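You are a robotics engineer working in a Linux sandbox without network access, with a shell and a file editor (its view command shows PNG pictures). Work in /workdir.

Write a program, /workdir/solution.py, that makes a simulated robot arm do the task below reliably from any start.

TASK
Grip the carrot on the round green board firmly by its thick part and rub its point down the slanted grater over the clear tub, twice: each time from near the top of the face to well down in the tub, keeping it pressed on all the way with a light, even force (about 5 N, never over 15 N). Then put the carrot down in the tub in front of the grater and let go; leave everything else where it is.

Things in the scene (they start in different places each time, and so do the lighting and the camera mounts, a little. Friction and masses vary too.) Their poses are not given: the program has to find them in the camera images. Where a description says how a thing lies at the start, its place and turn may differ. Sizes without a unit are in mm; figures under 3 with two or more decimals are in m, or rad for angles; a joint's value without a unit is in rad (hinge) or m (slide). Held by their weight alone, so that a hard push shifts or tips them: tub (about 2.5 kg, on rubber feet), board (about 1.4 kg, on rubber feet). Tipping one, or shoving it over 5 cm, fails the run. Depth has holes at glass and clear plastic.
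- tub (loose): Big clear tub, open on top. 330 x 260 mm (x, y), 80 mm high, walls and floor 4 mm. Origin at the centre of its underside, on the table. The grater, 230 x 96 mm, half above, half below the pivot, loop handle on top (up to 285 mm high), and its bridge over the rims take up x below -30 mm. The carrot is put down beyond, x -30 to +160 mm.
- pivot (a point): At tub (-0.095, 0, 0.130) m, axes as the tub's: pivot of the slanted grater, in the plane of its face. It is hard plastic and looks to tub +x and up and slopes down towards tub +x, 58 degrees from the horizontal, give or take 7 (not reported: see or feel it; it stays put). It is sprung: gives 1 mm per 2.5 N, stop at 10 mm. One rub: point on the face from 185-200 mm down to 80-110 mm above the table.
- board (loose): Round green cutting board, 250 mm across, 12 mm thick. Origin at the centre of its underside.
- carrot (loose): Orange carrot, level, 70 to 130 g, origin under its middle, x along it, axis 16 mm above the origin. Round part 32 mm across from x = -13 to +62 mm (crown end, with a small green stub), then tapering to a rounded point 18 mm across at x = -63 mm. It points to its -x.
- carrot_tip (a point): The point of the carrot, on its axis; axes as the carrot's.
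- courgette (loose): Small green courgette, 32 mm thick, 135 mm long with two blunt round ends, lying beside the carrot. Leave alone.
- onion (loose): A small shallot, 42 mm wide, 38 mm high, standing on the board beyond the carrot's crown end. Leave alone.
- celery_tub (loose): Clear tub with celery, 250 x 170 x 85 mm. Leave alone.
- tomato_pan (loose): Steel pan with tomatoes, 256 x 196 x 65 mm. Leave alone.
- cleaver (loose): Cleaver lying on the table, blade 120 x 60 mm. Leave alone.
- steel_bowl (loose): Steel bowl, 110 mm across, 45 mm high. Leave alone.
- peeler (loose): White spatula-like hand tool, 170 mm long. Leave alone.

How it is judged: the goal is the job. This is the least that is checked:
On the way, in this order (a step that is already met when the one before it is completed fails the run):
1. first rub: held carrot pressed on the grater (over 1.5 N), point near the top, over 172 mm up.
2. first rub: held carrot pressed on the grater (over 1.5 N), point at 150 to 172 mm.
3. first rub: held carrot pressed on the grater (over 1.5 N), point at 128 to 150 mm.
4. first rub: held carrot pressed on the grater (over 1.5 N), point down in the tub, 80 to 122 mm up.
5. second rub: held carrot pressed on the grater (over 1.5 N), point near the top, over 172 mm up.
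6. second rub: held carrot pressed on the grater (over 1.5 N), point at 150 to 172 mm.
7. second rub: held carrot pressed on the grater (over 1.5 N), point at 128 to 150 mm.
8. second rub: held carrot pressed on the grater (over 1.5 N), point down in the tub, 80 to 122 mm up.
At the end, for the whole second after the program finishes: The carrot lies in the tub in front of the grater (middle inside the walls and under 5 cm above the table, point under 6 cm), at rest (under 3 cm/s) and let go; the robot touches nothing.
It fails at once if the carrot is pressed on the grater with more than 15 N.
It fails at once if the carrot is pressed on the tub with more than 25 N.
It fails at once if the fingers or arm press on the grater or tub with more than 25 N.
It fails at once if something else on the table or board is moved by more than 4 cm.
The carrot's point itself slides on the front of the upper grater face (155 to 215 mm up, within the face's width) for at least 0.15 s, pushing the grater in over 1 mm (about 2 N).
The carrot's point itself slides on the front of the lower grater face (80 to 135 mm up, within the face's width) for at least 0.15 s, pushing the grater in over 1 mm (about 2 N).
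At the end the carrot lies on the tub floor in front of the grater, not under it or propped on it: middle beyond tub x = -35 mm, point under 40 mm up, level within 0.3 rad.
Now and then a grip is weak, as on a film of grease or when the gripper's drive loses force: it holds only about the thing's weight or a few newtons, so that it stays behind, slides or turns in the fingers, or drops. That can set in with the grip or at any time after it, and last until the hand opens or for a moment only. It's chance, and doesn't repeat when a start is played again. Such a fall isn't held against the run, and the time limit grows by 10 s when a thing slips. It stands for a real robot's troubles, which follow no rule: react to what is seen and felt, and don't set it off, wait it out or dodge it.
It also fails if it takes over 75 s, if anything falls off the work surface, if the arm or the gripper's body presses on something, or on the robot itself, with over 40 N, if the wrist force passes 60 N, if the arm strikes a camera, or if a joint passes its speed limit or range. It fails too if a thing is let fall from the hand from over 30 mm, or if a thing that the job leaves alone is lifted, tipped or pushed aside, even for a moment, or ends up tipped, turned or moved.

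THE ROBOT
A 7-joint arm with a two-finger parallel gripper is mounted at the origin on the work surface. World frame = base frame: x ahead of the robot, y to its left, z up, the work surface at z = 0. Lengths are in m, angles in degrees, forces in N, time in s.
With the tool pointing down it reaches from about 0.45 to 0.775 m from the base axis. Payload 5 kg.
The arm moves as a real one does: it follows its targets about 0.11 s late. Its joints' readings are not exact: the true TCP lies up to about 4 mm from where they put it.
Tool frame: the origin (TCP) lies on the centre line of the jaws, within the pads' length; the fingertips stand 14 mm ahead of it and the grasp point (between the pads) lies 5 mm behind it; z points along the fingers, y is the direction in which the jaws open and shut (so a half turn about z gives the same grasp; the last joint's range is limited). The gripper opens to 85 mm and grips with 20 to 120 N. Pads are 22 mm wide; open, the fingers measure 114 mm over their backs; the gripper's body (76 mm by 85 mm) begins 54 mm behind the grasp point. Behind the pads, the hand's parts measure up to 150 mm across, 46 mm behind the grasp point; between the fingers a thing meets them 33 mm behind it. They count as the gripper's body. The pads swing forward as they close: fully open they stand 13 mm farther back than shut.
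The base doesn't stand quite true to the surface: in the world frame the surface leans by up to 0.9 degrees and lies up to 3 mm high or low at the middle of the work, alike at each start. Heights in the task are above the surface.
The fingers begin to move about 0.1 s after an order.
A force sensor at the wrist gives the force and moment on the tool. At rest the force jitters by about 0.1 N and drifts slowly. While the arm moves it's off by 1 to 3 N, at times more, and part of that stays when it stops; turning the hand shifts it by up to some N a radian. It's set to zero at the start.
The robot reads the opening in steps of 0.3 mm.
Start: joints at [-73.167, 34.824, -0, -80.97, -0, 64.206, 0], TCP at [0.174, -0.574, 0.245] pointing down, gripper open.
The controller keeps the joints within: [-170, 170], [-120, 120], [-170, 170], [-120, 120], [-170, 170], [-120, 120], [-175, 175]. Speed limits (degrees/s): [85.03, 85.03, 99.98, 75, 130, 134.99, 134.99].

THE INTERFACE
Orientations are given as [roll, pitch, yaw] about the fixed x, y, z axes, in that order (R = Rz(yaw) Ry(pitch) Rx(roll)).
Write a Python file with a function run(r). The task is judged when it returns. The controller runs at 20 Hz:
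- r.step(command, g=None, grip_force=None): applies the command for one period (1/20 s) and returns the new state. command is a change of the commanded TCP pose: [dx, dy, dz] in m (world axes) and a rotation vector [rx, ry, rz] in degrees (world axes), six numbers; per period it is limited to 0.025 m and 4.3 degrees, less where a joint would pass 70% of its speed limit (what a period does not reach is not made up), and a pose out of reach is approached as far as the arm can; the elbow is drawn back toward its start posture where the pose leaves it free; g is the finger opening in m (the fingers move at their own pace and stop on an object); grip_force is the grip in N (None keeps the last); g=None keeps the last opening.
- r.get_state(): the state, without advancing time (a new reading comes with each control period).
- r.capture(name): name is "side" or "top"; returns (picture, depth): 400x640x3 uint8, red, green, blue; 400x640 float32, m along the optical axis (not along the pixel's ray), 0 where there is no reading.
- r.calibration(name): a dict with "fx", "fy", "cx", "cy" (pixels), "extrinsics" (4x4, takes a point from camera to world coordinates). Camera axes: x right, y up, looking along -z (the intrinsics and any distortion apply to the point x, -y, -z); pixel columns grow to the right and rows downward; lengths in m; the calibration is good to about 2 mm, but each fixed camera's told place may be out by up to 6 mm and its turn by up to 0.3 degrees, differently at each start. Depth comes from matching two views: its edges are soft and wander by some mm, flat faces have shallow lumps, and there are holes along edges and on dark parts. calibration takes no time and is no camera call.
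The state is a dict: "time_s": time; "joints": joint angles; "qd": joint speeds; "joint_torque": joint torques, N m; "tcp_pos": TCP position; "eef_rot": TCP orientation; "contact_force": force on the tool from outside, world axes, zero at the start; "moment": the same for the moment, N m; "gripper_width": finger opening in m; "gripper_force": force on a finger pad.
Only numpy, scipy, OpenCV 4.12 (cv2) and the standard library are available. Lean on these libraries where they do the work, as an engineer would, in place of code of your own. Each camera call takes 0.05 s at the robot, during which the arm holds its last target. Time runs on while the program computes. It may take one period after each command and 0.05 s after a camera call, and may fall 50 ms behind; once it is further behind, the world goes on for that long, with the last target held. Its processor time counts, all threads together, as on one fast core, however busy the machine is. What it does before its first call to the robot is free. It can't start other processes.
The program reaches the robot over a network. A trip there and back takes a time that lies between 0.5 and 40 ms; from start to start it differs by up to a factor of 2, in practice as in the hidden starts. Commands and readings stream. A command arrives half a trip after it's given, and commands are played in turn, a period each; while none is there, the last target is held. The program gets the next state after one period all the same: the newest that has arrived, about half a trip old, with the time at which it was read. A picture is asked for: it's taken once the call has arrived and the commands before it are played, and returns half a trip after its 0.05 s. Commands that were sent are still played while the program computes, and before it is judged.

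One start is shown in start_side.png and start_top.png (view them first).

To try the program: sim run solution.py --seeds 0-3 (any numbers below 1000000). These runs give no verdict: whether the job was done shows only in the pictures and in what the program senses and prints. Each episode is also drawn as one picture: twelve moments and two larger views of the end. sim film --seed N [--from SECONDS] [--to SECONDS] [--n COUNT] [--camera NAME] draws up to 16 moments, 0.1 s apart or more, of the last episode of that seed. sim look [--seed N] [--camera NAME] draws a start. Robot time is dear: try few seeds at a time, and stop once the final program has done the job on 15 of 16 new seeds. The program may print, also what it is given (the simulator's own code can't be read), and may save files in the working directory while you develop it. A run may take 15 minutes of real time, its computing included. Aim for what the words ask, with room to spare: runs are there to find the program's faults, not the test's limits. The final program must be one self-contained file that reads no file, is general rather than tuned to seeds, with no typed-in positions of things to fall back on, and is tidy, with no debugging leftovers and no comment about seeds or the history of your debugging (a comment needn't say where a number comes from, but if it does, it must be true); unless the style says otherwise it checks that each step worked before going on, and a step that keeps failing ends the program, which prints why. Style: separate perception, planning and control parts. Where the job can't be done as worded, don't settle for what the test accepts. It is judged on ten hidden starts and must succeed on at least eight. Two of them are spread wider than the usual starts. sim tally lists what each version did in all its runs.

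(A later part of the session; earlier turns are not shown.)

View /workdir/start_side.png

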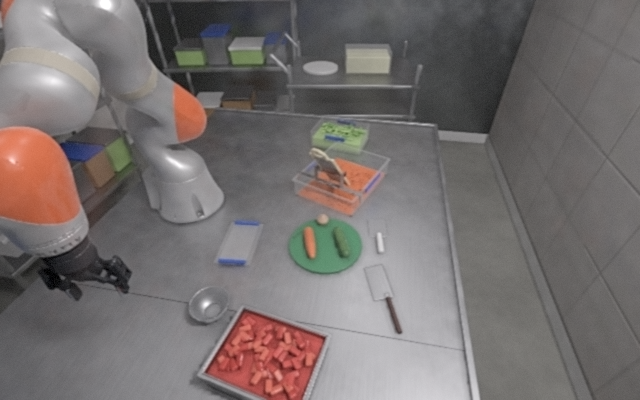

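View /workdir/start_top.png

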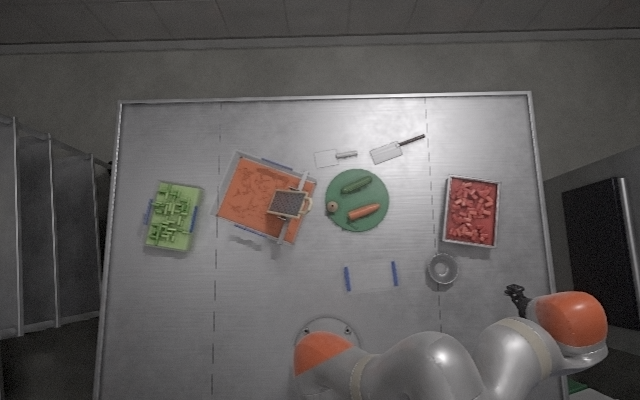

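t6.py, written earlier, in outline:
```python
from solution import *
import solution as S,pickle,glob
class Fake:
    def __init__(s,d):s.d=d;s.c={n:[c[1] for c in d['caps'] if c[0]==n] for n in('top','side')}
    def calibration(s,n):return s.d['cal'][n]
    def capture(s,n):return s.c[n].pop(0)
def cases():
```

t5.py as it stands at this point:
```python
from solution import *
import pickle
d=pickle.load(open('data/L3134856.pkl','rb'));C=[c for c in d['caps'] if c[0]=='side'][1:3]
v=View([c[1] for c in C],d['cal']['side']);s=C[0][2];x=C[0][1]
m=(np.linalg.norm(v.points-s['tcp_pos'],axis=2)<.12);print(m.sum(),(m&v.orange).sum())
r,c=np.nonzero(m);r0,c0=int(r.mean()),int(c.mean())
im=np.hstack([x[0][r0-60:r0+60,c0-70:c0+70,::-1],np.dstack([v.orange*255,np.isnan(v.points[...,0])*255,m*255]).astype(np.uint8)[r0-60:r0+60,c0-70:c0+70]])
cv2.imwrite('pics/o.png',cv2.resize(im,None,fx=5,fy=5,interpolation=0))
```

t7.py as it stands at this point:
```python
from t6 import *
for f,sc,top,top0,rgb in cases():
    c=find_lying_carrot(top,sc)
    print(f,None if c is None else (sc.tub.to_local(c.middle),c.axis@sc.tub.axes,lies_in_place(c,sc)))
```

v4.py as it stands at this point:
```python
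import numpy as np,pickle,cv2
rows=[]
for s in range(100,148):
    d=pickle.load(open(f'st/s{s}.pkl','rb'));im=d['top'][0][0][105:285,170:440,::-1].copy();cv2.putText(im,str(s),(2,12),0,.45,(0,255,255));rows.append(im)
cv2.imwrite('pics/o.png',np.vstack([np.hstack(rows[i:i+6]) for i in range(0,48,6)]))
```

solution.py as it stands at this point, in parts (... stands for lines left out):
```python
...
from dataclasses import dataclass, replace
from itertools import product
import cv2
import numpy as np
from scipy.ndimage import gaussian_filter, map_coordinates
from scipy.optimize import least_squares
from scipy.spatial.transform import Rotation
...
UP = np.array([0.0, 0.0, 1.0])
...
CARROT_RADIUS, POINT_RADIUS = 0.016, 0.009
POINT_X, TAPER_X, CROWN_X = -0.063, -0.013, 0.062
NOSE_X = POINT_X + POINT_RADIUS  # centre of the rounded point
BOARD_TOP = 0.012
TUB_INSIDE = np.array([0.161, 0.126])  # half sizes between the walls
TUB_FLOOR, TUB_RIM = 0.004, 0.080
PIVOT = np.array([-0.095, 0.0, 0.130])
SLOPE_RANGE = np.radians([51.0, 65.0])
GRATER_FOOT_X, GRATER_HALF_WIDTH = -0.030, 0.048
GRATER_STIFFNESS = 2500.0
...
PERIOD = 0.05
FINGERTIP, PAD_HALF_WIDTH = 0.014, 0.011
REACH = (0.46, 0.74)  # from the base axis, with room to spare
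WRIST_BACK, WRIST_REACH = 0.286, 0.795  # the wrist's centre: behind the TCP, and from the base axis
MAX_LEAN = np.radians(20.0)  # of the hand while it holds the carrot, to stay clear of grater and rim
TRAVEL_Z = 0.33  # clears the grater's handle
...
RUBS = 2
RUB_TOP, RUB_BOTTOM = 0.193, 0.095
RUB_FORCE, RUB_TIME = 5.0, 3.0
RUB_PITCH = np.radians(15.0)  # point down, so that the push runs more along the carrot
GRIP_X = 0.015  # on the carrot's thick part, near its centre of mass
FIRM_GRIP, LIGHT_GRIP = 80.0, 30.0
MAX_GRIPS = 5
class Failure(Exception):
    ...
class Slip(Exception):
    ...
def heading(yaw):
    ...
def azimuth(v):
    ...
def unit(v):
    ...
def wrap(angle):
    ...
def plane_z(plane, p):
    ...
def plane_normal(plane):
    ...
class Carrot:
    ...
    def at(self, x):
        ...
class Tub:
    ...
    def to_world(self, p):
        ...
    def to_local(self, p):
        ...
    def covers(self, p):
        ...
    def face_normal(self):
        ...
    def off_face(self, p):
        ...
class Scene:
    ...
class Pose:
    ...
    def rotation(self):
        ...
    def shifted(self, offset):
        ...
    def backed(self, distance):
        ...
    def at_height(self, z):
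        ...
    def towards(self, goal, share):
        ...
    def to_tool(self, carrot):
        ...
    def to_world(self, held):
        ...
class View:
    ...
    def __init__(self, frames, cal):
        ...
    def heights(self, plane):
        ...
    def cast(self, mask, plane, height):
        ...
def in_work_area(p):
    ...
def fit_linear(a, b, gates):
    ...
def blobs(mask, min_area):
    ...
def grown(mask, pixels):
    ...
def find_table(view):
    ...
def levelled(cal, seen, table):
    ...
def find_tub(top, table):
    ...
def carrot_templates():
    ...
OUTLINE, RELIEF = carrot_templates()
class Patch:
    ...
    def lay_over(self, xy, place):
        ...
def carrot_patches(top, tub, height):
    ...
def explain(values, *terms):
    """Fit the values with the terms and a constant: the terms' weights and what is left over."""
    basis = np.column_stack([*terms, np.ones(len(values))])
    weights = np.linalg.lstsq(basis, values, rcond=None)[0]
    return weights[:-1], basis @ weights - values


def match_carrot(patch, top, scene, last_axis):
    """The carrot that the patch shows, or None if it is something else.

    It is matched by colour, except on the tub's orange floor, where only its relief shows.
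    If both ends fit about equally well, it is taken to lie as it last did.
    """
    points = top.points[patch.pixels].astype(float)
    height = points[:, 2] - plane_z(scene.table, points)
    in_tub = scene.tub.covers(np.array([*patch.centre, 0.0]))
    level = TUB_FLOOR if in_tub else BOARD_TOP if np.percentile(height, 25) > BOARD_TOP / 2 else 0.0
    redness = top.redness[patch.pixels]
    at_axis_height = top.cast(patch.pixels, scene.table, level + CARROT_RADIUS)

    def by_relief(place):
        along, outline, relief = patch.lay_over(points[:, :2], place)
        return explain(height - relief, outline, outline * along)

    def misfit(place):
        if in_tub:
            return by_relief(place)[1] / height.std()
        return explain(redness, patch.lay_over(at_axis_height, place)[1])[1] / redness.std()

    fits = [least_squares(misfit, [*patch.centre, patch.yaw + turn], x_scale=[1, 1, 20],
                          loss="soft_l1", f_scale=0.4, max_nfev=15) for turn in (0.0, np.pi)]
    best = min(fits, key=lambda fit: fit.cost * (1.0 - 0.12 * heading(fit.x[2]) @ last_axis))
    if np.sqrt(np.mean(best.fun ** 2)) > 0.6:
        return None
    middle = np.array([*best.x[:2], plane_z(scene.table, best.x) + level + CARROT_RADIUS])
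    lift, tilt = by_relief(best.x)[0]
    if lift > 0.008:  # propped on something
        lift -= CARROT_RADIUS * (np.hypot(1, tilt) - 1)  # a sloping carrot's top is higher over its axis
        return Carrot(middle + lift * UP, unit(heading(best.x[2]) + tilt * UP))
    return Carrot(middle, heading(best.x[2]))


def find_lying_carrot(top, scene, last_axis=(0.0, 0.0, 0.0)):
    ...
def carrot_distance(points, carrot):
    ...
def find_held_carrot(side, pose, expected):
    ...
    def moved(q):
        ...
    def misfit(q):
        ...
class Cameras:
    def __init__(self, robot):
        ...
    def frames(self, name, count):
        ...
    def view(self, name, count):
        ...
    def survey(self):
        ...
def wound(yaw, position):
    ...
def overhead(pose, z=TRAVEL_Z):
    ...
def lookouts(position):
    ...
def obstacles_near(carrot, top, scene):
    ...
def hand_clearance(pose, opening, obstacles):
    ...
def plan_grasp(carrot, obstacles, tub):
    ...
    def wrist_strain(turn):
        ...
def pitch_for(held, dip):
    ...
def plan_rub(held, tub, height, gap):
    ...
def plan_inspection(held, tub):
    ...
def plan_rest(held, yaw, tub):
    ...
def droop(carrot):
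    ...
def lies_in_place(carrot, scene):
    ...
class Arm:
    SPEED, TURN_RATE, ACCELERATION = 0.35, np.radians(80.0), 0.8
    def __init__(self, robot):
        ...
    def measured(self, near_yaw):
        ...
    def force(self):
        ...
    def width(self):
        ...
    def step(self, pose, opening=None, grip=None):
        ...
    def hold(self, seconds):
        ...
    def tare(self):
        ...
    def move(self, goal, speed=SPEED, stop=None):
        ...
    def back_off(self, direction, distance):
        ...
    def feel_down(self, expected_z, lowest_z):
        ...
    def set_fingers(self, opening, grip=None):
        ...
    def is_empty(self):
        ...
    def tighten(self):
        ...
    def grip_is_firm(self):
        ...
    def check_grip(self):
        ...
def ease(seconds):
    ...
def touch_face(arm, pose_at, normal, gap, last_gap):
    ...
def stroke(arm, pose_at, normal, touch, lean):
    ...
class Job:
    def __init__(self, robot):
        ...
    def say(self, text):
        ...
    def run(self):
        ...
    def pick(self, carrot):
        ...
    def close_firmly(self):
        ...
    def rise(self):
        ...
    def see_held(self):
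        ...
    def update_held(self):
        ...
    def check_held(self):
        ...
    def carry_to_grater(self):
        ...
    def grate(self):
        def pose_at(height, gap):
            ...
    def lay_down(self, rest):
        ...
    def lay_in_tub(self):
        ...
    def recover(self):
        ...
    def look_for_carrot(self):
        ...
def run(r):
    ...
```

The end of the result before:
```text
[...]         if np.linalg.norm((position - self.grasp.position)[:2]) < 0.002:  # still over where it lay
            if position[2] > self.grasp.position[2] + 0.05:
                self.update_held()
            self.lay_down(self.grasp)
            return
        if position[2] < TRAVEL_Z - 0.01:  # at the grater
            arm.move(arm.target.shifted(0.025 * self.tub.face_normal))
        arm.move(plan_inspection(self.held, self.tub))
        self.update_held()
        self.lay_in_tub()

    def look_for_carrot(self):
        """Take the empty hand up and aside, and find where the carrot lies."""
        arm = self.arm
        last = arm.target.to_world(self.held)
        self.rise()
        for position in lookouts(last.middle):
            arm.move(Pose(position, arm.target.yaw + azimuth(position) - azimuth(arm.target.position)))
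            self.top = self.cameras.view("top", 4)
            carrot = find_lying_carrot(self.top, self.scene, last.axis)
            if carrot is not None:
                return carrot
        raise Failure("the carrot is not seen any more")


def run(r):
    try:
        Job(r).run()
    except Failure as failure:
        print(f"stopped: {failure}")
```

```bash
cd /workdir; python3 - <<'E'
s=open('solution.py').read()
def rep(a,b):
    global s
    assert s.count(a)==1,a
    s=s.replace(a,b)
rep('''"""Fit the values with the terms and a constant: the terms' weights and what is left over."""''','''"""Fit the values with the terms and a constant: their weights and what is left over."""''')
rep("return weights[:-1], basis","return weights, basis")
rep('''    lift, tilt = by_relief(best.x)[0]
''','''    over_surroundings, tilt, surroundings = by_relief(best.x)[0]
    lift = surroundings + over_surroundings - level
''')
open('solution.py','w').write(s)
open('sdbg.py','w').write(s.replace("    if lift > 0.008:","    print('LIFT',round(lift*1e3,1))\n    if lift > 0.008:"))
E
for t in t3 t7; do sed 's/from solution import/from sdbg import/; s/from t6 import \*/from t6 import *\nfrom sdbg import find_lying_carrot/' $t.py > tt.py; python3 tt.py | grep LIFT | awk '{print $2}' | sort -n | tr '\n' ' '; echo; done
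```

```text
-2.6 -2.5 -2.3 -2.3 -2.0 -2.0 -1.5 -1.5 -1.4 -1.4 -1.3 -1.2 -1.1 -1.1 -1.1 -1.1 -1.0 -0.9 -0.9 -0.9 -0.9 -0.9 -0.8 -0.8 -0.8 -0.8 -0.8 -0.8 -0.8 -0.8 -0.8 -0.8 -0.8 -0.7 -0.7 -0.7 -0.7 -0.7 -0.7 -0.7 -0.6 -0.6 -0.6 -0.6 -0.5 -0.5 -0.5 -0.5 -0.5 -0.4 -0.4 -0.4 -0.4 -0.4 -0.3 -0.3 -0.3 -0.3 -0.3 -0.2 -0.2 -0.2 -0.2 -0.2 -0.2 -0.2 -0.1 -0.1 -0.0 -0.0 -0.0 -0.0 -0.0 0.0 0.0 0.0 0.1 0.1 0.1 0.1 0.1 0.2 0.2 0.2 0.2 0.2 0.2 0.2 0.2 0.3 0.3 0.4 0.4 0.4 0.4 0.4 0.4 0.4 0.4 0.5 0.5 0.5 0.5 0.5 0.6 0.6 0.6 0.6 0.7 0.7 0.7 0.7 0.7 0.7 0.7 1.0 1.0 1.0 1.0 1.1 1.1 1.1 1.1 1.3 1.4 1.4 1.4 1.6 1.6 1.6 1.6 1.7 1.7 1.7 1.7 1.7 1.9 1.9 2.0 2.0 2.0 2.0 2.1 2.1 
-1.5 -1.4 -0.8 -0.6 0.1 0.2 0.2 0.4 0.5 0.8 0.8 1.4 1.6 1.7 2.1 2.4 2.7 2.9 3.1 15.9 26.3 30.8 37.8
```

```bash
cd /workdir; sim run solution.py --seeds 200-215 | tee final.txt | grep -v drawn; grep drawn final.txt | head -3
```

```text
seed 200: ran (39.38 s)
  peaks (forces smoothed over 0.04 s; joint_speed as a share of its limit): {'wrist_N': 5.58, 'joint_speed': 0.67}
  printed:
      8.5 s: gripped
     20.6 s: rub 1: 4.9 N (3.8 to 5.9)
     27.1 s: rub 2: 5.0 N (3.8 to 6.1)
     34.0 s: put down
     37.8 s: done: the carrot lies in the tub
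seed 201: ran (55.31 s, 0.05 s of it while the program computed)
  peaks (forces smoothed over 0.04 s; joint_speed as a share of its limit): {'wrist_N': 6.77, 'joint_speed': 0.49}
  printed:
      7.8 s: the grip is weak; gripping again
     10.6 s: slip: the grip fell to 10 N
     14.5 s: put down
     25.2 s: gripped
     36.1 s: rub 1: 4.4 N (3.6 to 5.3)
     42.6 s: rub 2: 5.0 N (4.1 to 5.8)
     50.2 s: put down
     53.7 s: done: the carrot lies in the tub
seed 202: ran (38.86 s)
  peaks (forces smoothed over 0.04 s; joint_speed as a share of its limit): {'wrist_N': 5.2, 'joint_speed': 0.46}
  printed:
      8.7 s: gripped
     19.9 s: rub 1: 4.5 N (3.7 to 5.3)
     26.4 s: rub 2: 5.0 N (4.1 to 6.0)
     33.7 s: put down
     37.2 s: done: the carrot lies in the tub
seed 203: ran (54.62 s, 0.07 s of it while the program computed)
  peaks (forces smoothed over 0.04 s; joint_speed as a share of its limit): {'wrist_N': 6.97, 'joint_speed': 0.45}
  printed:
      7.7 s: the grip is weak; gripping again
     10.5 s: slip: the grip fell to 27 N
     14.2 s: put down
     25.0 s: gripped
     35.5 s: rub 1: 4.8 N (3.6 to 5.9)
     42.1 s: rub 2: 5.0 N (3.8 to 6.1)
     49.3 s: put down
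     52.9 s: done: the carrot lies in the tub
seed 204: ran (39.41 s, 0.05 s of it while the program computed)
  peaks (forces smoothed over 0.04 s; joint_speed as a share of its limit): {'wrist_N': 6.4, 'joint_speed': 0.54}
  printed:
      8.8 s: gripped
     20.4 s: rub 1: 4.8 N (3.7 to 5.8)
     26.9 s: rub 2: 5.0 N (4.0 to 6.4)
     34.1 s: put down
     37.8 s: done: the carrot lies in the tub
seed 205: ran (39.25 s)
  peaks (forces smoothed over 0.04 s; joint_speed as a share of its limit): {'wrist_N': 5.55, 'joint_speed': 0.58}
  printed:
      8.5 s: gripped
     20.1 s: rub 1: 4.3 N (3.4 to 5.2)
     26.6 s: rub 2: 5.0 N (3.8 to 6.2)
     33.9 s: put down
     37.6 s: done: the carrot lies in the tub
seed 206: ran (37.44 s, 0.06 s of it while the program computed)
  peaks (forces smoothed over 0.04 s; joint_speed as a share of its limit): {'wrist_N': 7.54, 'joint_speed': 0.52}
  printed:
      7.8 s: gripped
     18.8 s: rub 1: 4.6 N (3.8 to 5.4)
     25.3 s: rub 2: 5.0 N (3.9 to 5.8)
     32.1 s: put down
     35.8 s: done: the carrot lies in the tub
seed 207: ran (38.38 s)
  peaks (forces smoothed over 0.04 s; joint_speed as a share of its limit): {'wrist_N': 8.01, 'joint_speed': 0.46}
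  printed:
      8.8 s: gripped
     19.6 s: rub 1: 4.7 N (3.8 to 5.3)
     26.1 s: rub 2: 5.0 N (4.1 to 5.9)
     33.2 s: put down
     36.7 s: done: the carrot lies in the tub
seed 208: ran (39.31 s)
  peaks (forces smoothed over 0.04 s; joint_speed as a share of its limit): {'wrist_N': 6.29, 'joint_speed': 0.55}
  printed:
      9.0 s: gripped
     20.6 s: rub 1: 5.2 N (3.8 to 6.5)
     27.1 s: rub 2: 5.0 N (3.8 to 6.3)
     34.1 s: put down
     37.7 s: done: the carrot lies in the tub
seed 209: ran (39.43 s)
  peaks (forces smoothed over 0.04 s; joint_speed as a share of its limit): {'wrist_N': 5.81, 'joint_speed': 0.66}
  printed:
      8.7 s: gripped
     21.1 s: rub 1: 4.6 N (3.8 to 5.5)
     27.7 s: rub 2: 5.0 N (3.8 to 6.1)
     34.2 s: put down
     37.8 s: done: the carrot lies in the tub
seed 210: ran (38.28 s)
  peaks (forces smoothed over 0.04 s; joint_speed as a share of its limit): {'wrist_N': 6.63, 'joint_speed': 0.52}
  printed:
      8.0 s: gripped
     19.6 s: rub 1: 5.0 N (3.7 to 6.3)
     26.2 s: rub 2: 5.0 N (4.1 to 6.2)
     33.2 s: put down
     36.6 s: done: the carrot lies in the tub
seed 211: ran (38.46 s, 0.05 s of it while the program computed)
  peaks (forces smoothed over 0.04 s; joint_speed as a share of its limit): {'wrist_N': 9.02, 'joint_speed': 0.52}
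  printed:
      8.7 s: gripped
     19.9 s: rub 1: 4.5 N (3.8 to 5.3)
     26.4 s: rub 2: 5.0 N (4.2 to 6.1)
     33.5 s: put down
     36.8 s: done: the carrot lies in the tub
seed 212: ran (38.08 s)
  peaks (forces smoothed over 0.04 s; joint_speed as a share of its limit): {'wrist_N': 5.56, 'joint_speed': 0.44}
  printed:
      7.9 s: gripped
     19.3 s: rub 1: 5.0 N (3.7 to 6.1)
     25.8 s: rub 2: 5.0 N (4.0 to 6.0)
     32.8 s: put down
     36.5 s: done: the carrot lies in the tub
seed 213: ran (39.12 s)
  peaks (forces smoothed over 0.04 s; joint_speed as a share of its limit): {'wrist_N': 5.91, 'joint_speed': 0.53}
  printed:
      8.8 s: gripped
     20.2 s: rub 1: 5.2 N (3.7 to 6.5)
     26.7 s: rub 2: 5.0 N (3.8 to 6.2)
     33.9 s: put down
     37.5 s: done: the carrot lies in the tub
seed 214: ran (39.56 s, 0.06 s of it while the program computed)
  peaks (forces smoothed over 0.04 s; joint_speed as a share of its limit): {'wrist_N': 6.95, 'joint_speed': 0.55}
  printed:
      8.7 s: gripped
     20.6 s: rub 1: 4.8 N (3.8 to 5.6)
     27.2 s: rub 2: 5.0 N (4.1 to 5.8)
     34.5 s: put down
     37.9 s: done: the carrot lies in the tub
seed 215: ran (39.22 s)
  peaks (forces smoothed over 0.04 s; joint_speed as a share of its limit): {'wrist_N': 6.2, 'joint_speed': 0.44}
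  printed:
      8.6 s: gripped
     20.2 s: rub 1: 4.8 N (3.9 to 5.8)
     26.7 s: rub 2: 5.0 N (3.8 to 5.9)
     33.9 s: put down
     37.5 s: done: the carrot lies in the tub
16 run
seed 200 drawn, picture: /workdir/pics/film_107_200.png
seed 201 drawn, picture: /workdir/pics/film_107_201.png
seed 202 drawn, picture: /workdir/pics/film_107_202.png
```

```bash
cd /workdir; python3 - <<'E'
import cv2,numpy as np
ims=[]
for s in range(200,216):
    im=cv2.imread(f'pics/film_107_{s}.png');a=cv2.resize(im[790:1010,150:450],None,fx=1.5,fy=1.5,interpolation=2);b=cv2.resize(im[830:1050,800:980],None,fx=1.5,fy=1.5,interpolation=2)
    x=np.hstack([a,b]);cv2.putText(x,str(s),(3,16),0,.6,(0,255,255));ims.append(x)
ims+=[ims[0]*0]*2
cv2.imwrite('pics/o.png',np.vstack([np.hstack(ims[i:i+3]) for i in range(0,18,3)]))
E
sim film --seed 205 --from 16 --to 27 --n 9 --camera side; sim tally | tail -8; python3 -m pyflakes solution.py 2>&1 | head; grep -n "seed\|debug" solution.py
```

View /workdir/pics/o.png

```text
picture: /workdir/pics/part_0_205.png
version 4, x2.py: 8 runs, on seeds 8-15; peak wrist force 11 N, highest fall 0 mm, largest shift of a thing to be left alone 0 mm
version 5, grab.py: 48 runs, on seeds 100-147; peak wrist force 0 N, highest fall 0 mm, largest shift of a thing to be left alone 0 mm
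version 6, x3.py: 7 runs, on seeds 8-9,11-15; peak wrist force 16 N, highest fall 205 mm, largest shift of a thing to be left alone 19 mm
version 7, x3.py: 6 runs, on seeds 8-11,13-14; peak wrist force 46 N, highest fall 214 mm, largest shift of a thing to be left alone 0 mm
version 8, x3.py: 4 runs, on seeds 8,12-14; peak wrist force 12 N, highest fall 165 mm, largest shift of a thing to be left alone 0 mm
version 9, x4.py: 1 runs, on seeds 14; peak wrist force 26 N, highest fall 58 mm, largest shift of a thing to be left alone 0 mm
version 10, x3.py: 1 runs, on seeds 14; peak wrist force 5 N, highest fall 58 mm, largest shift of a thing to be left alone 0 mm
version 11, solution.py as it stands: 16 runs, on seeds 200-215; peak wrist force 9 N, highest fall 0 mm, largest shift of a thing to be left alone 0 mm
```

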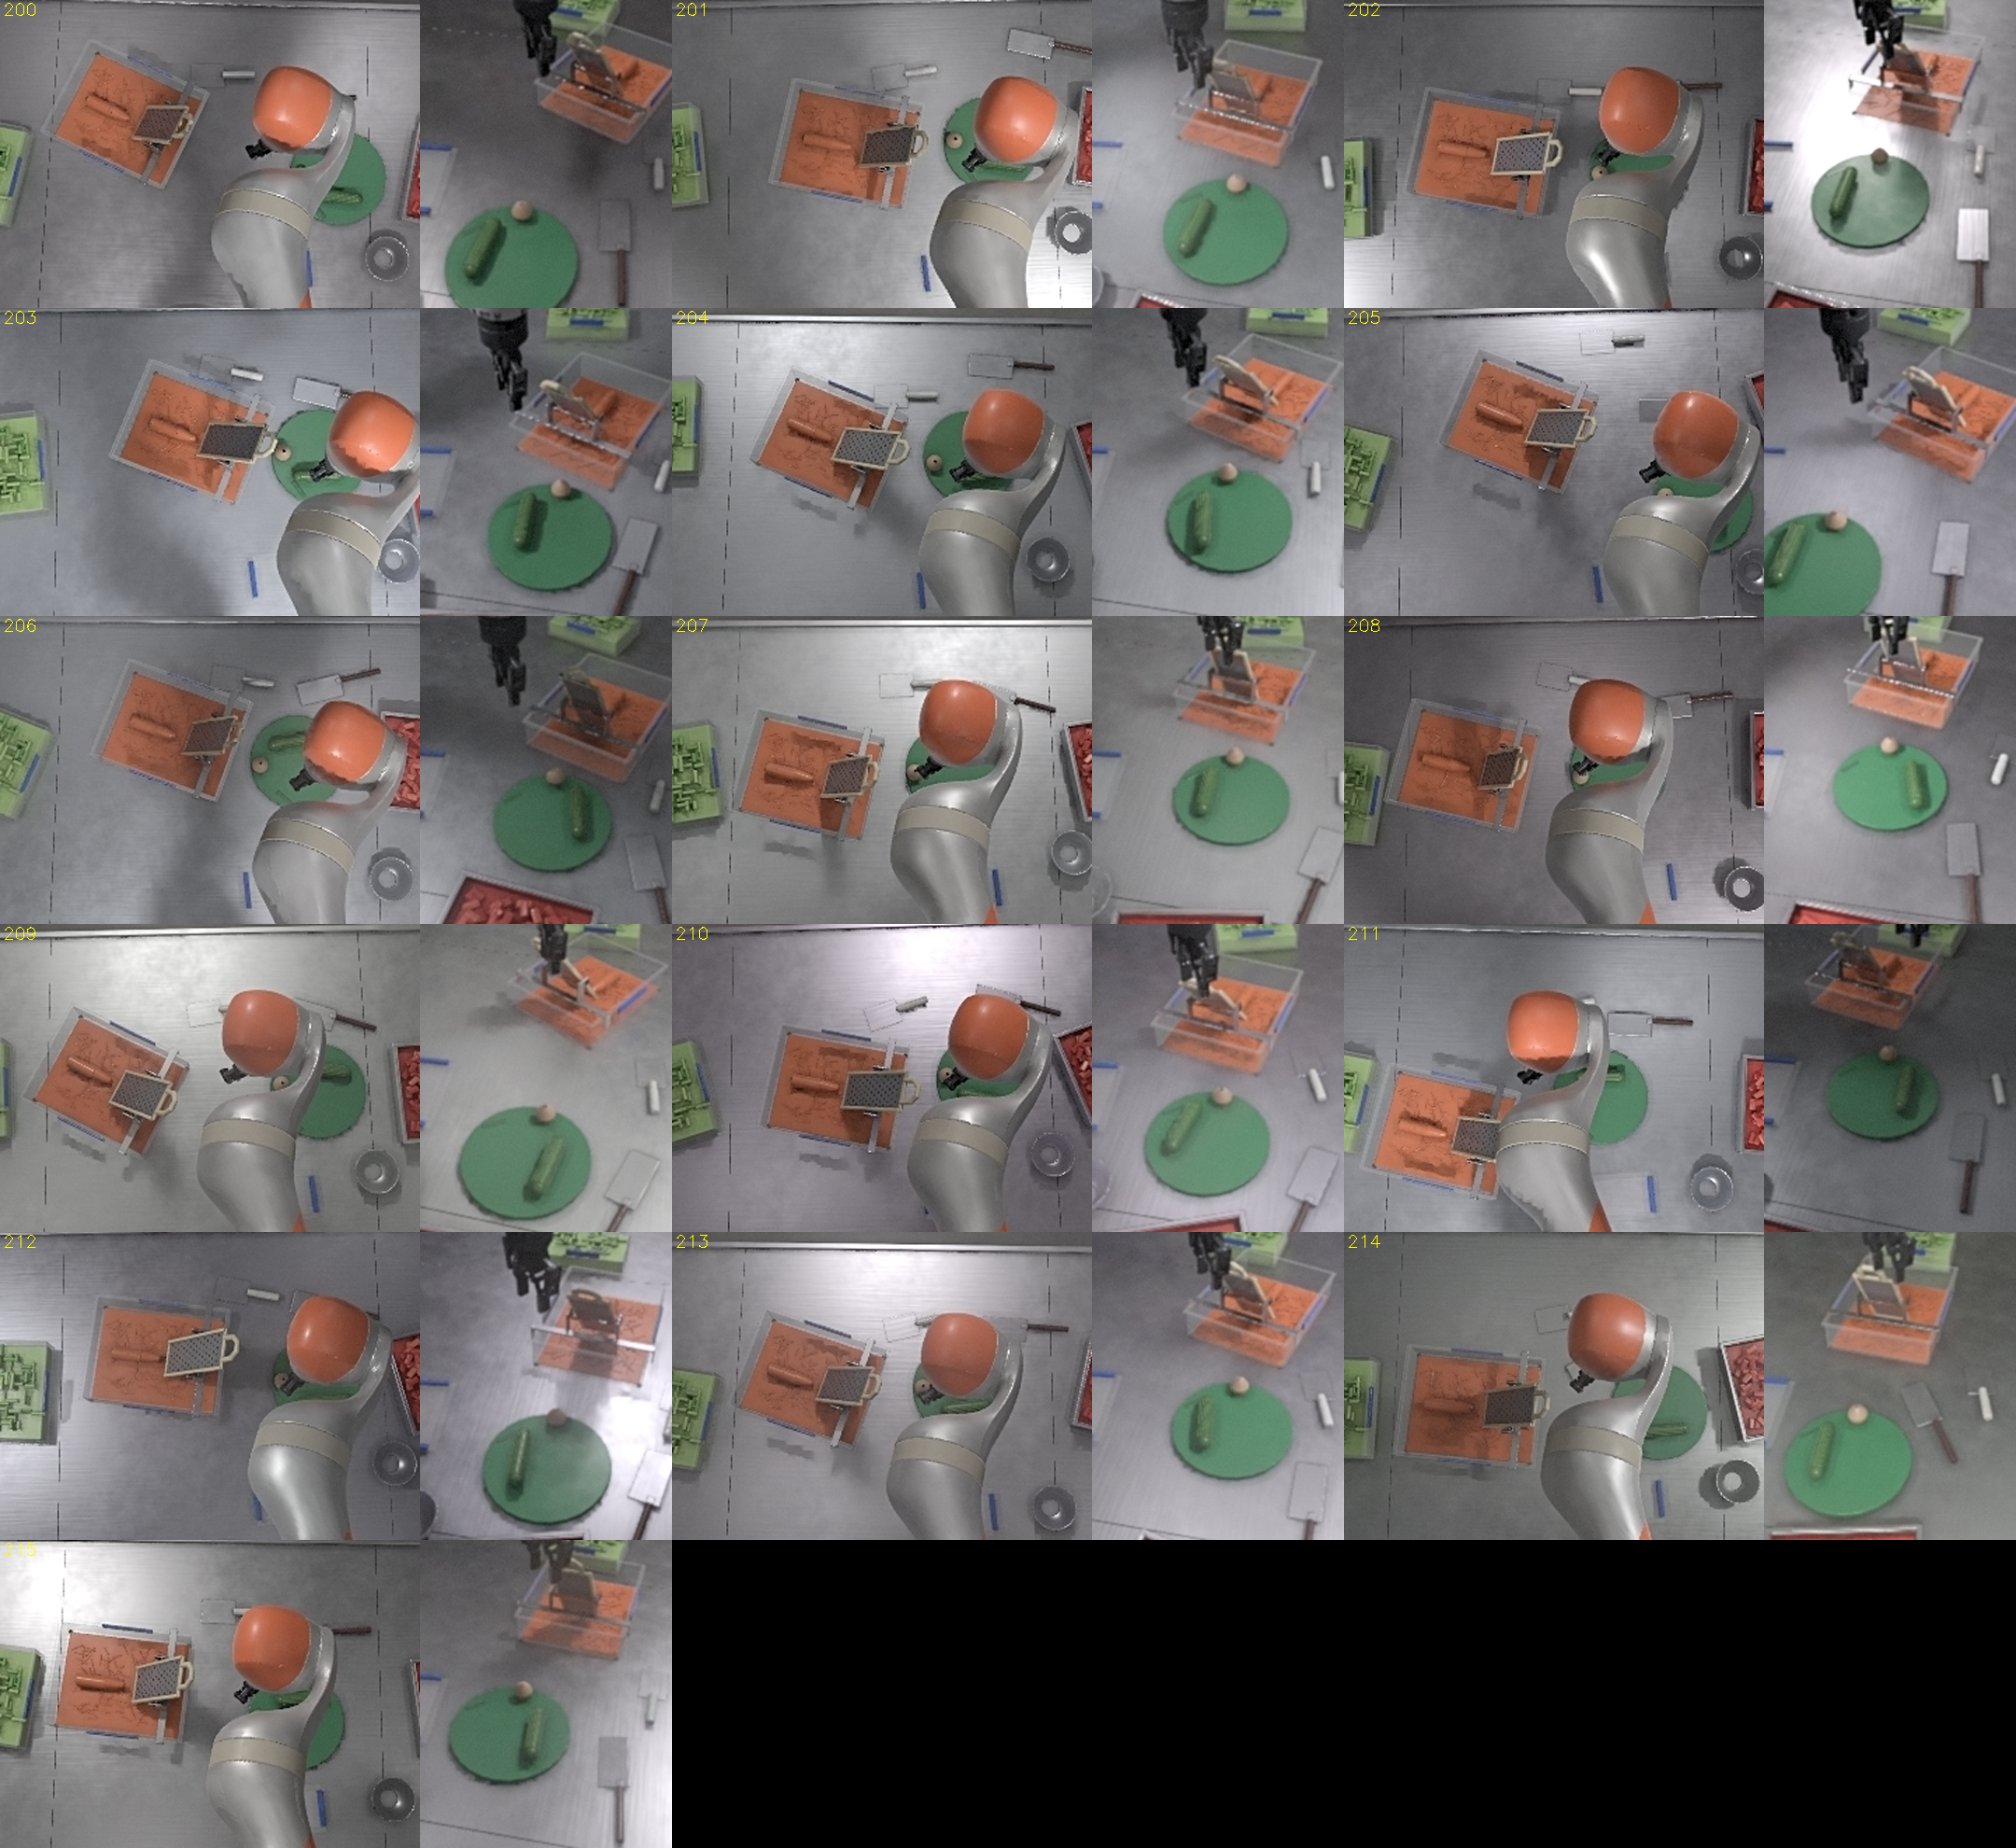

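View /workdir/pics/part_0_205.png

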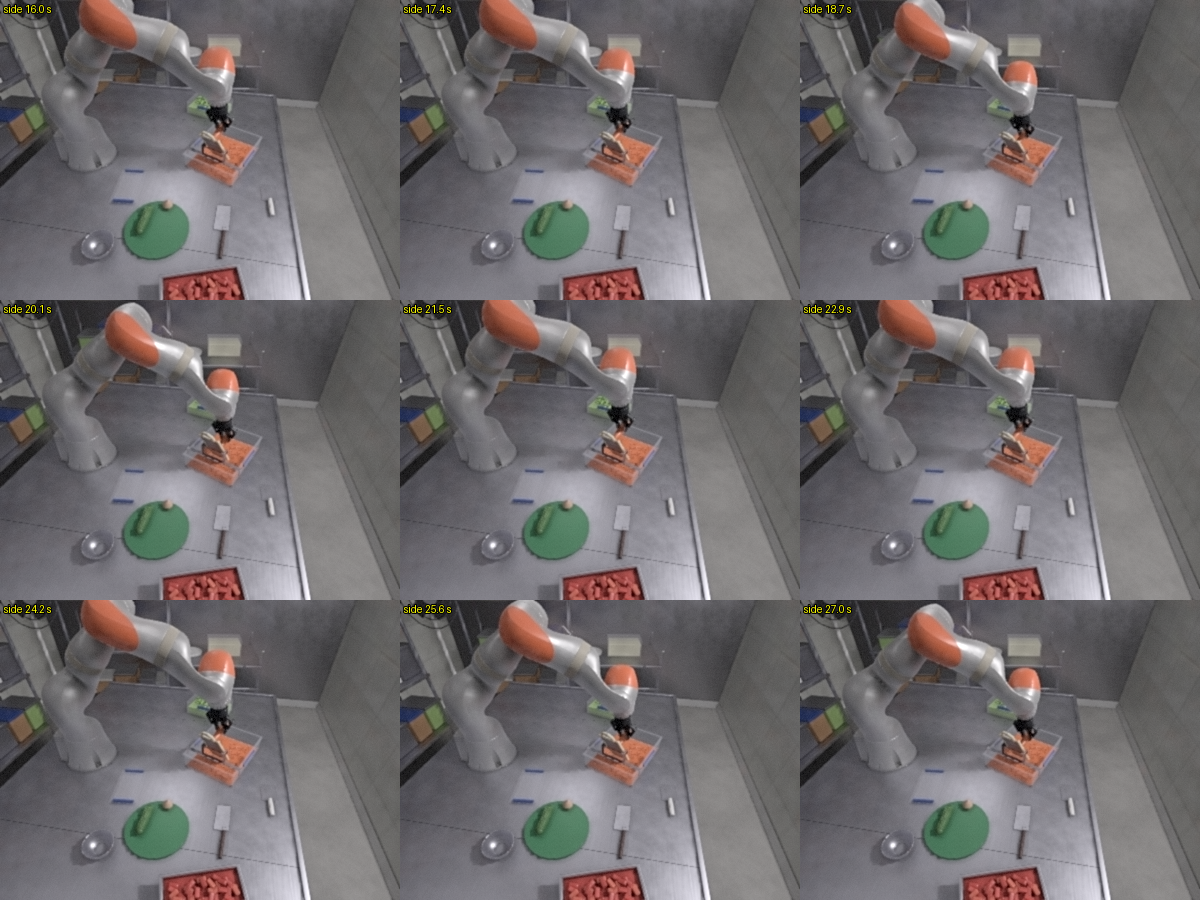

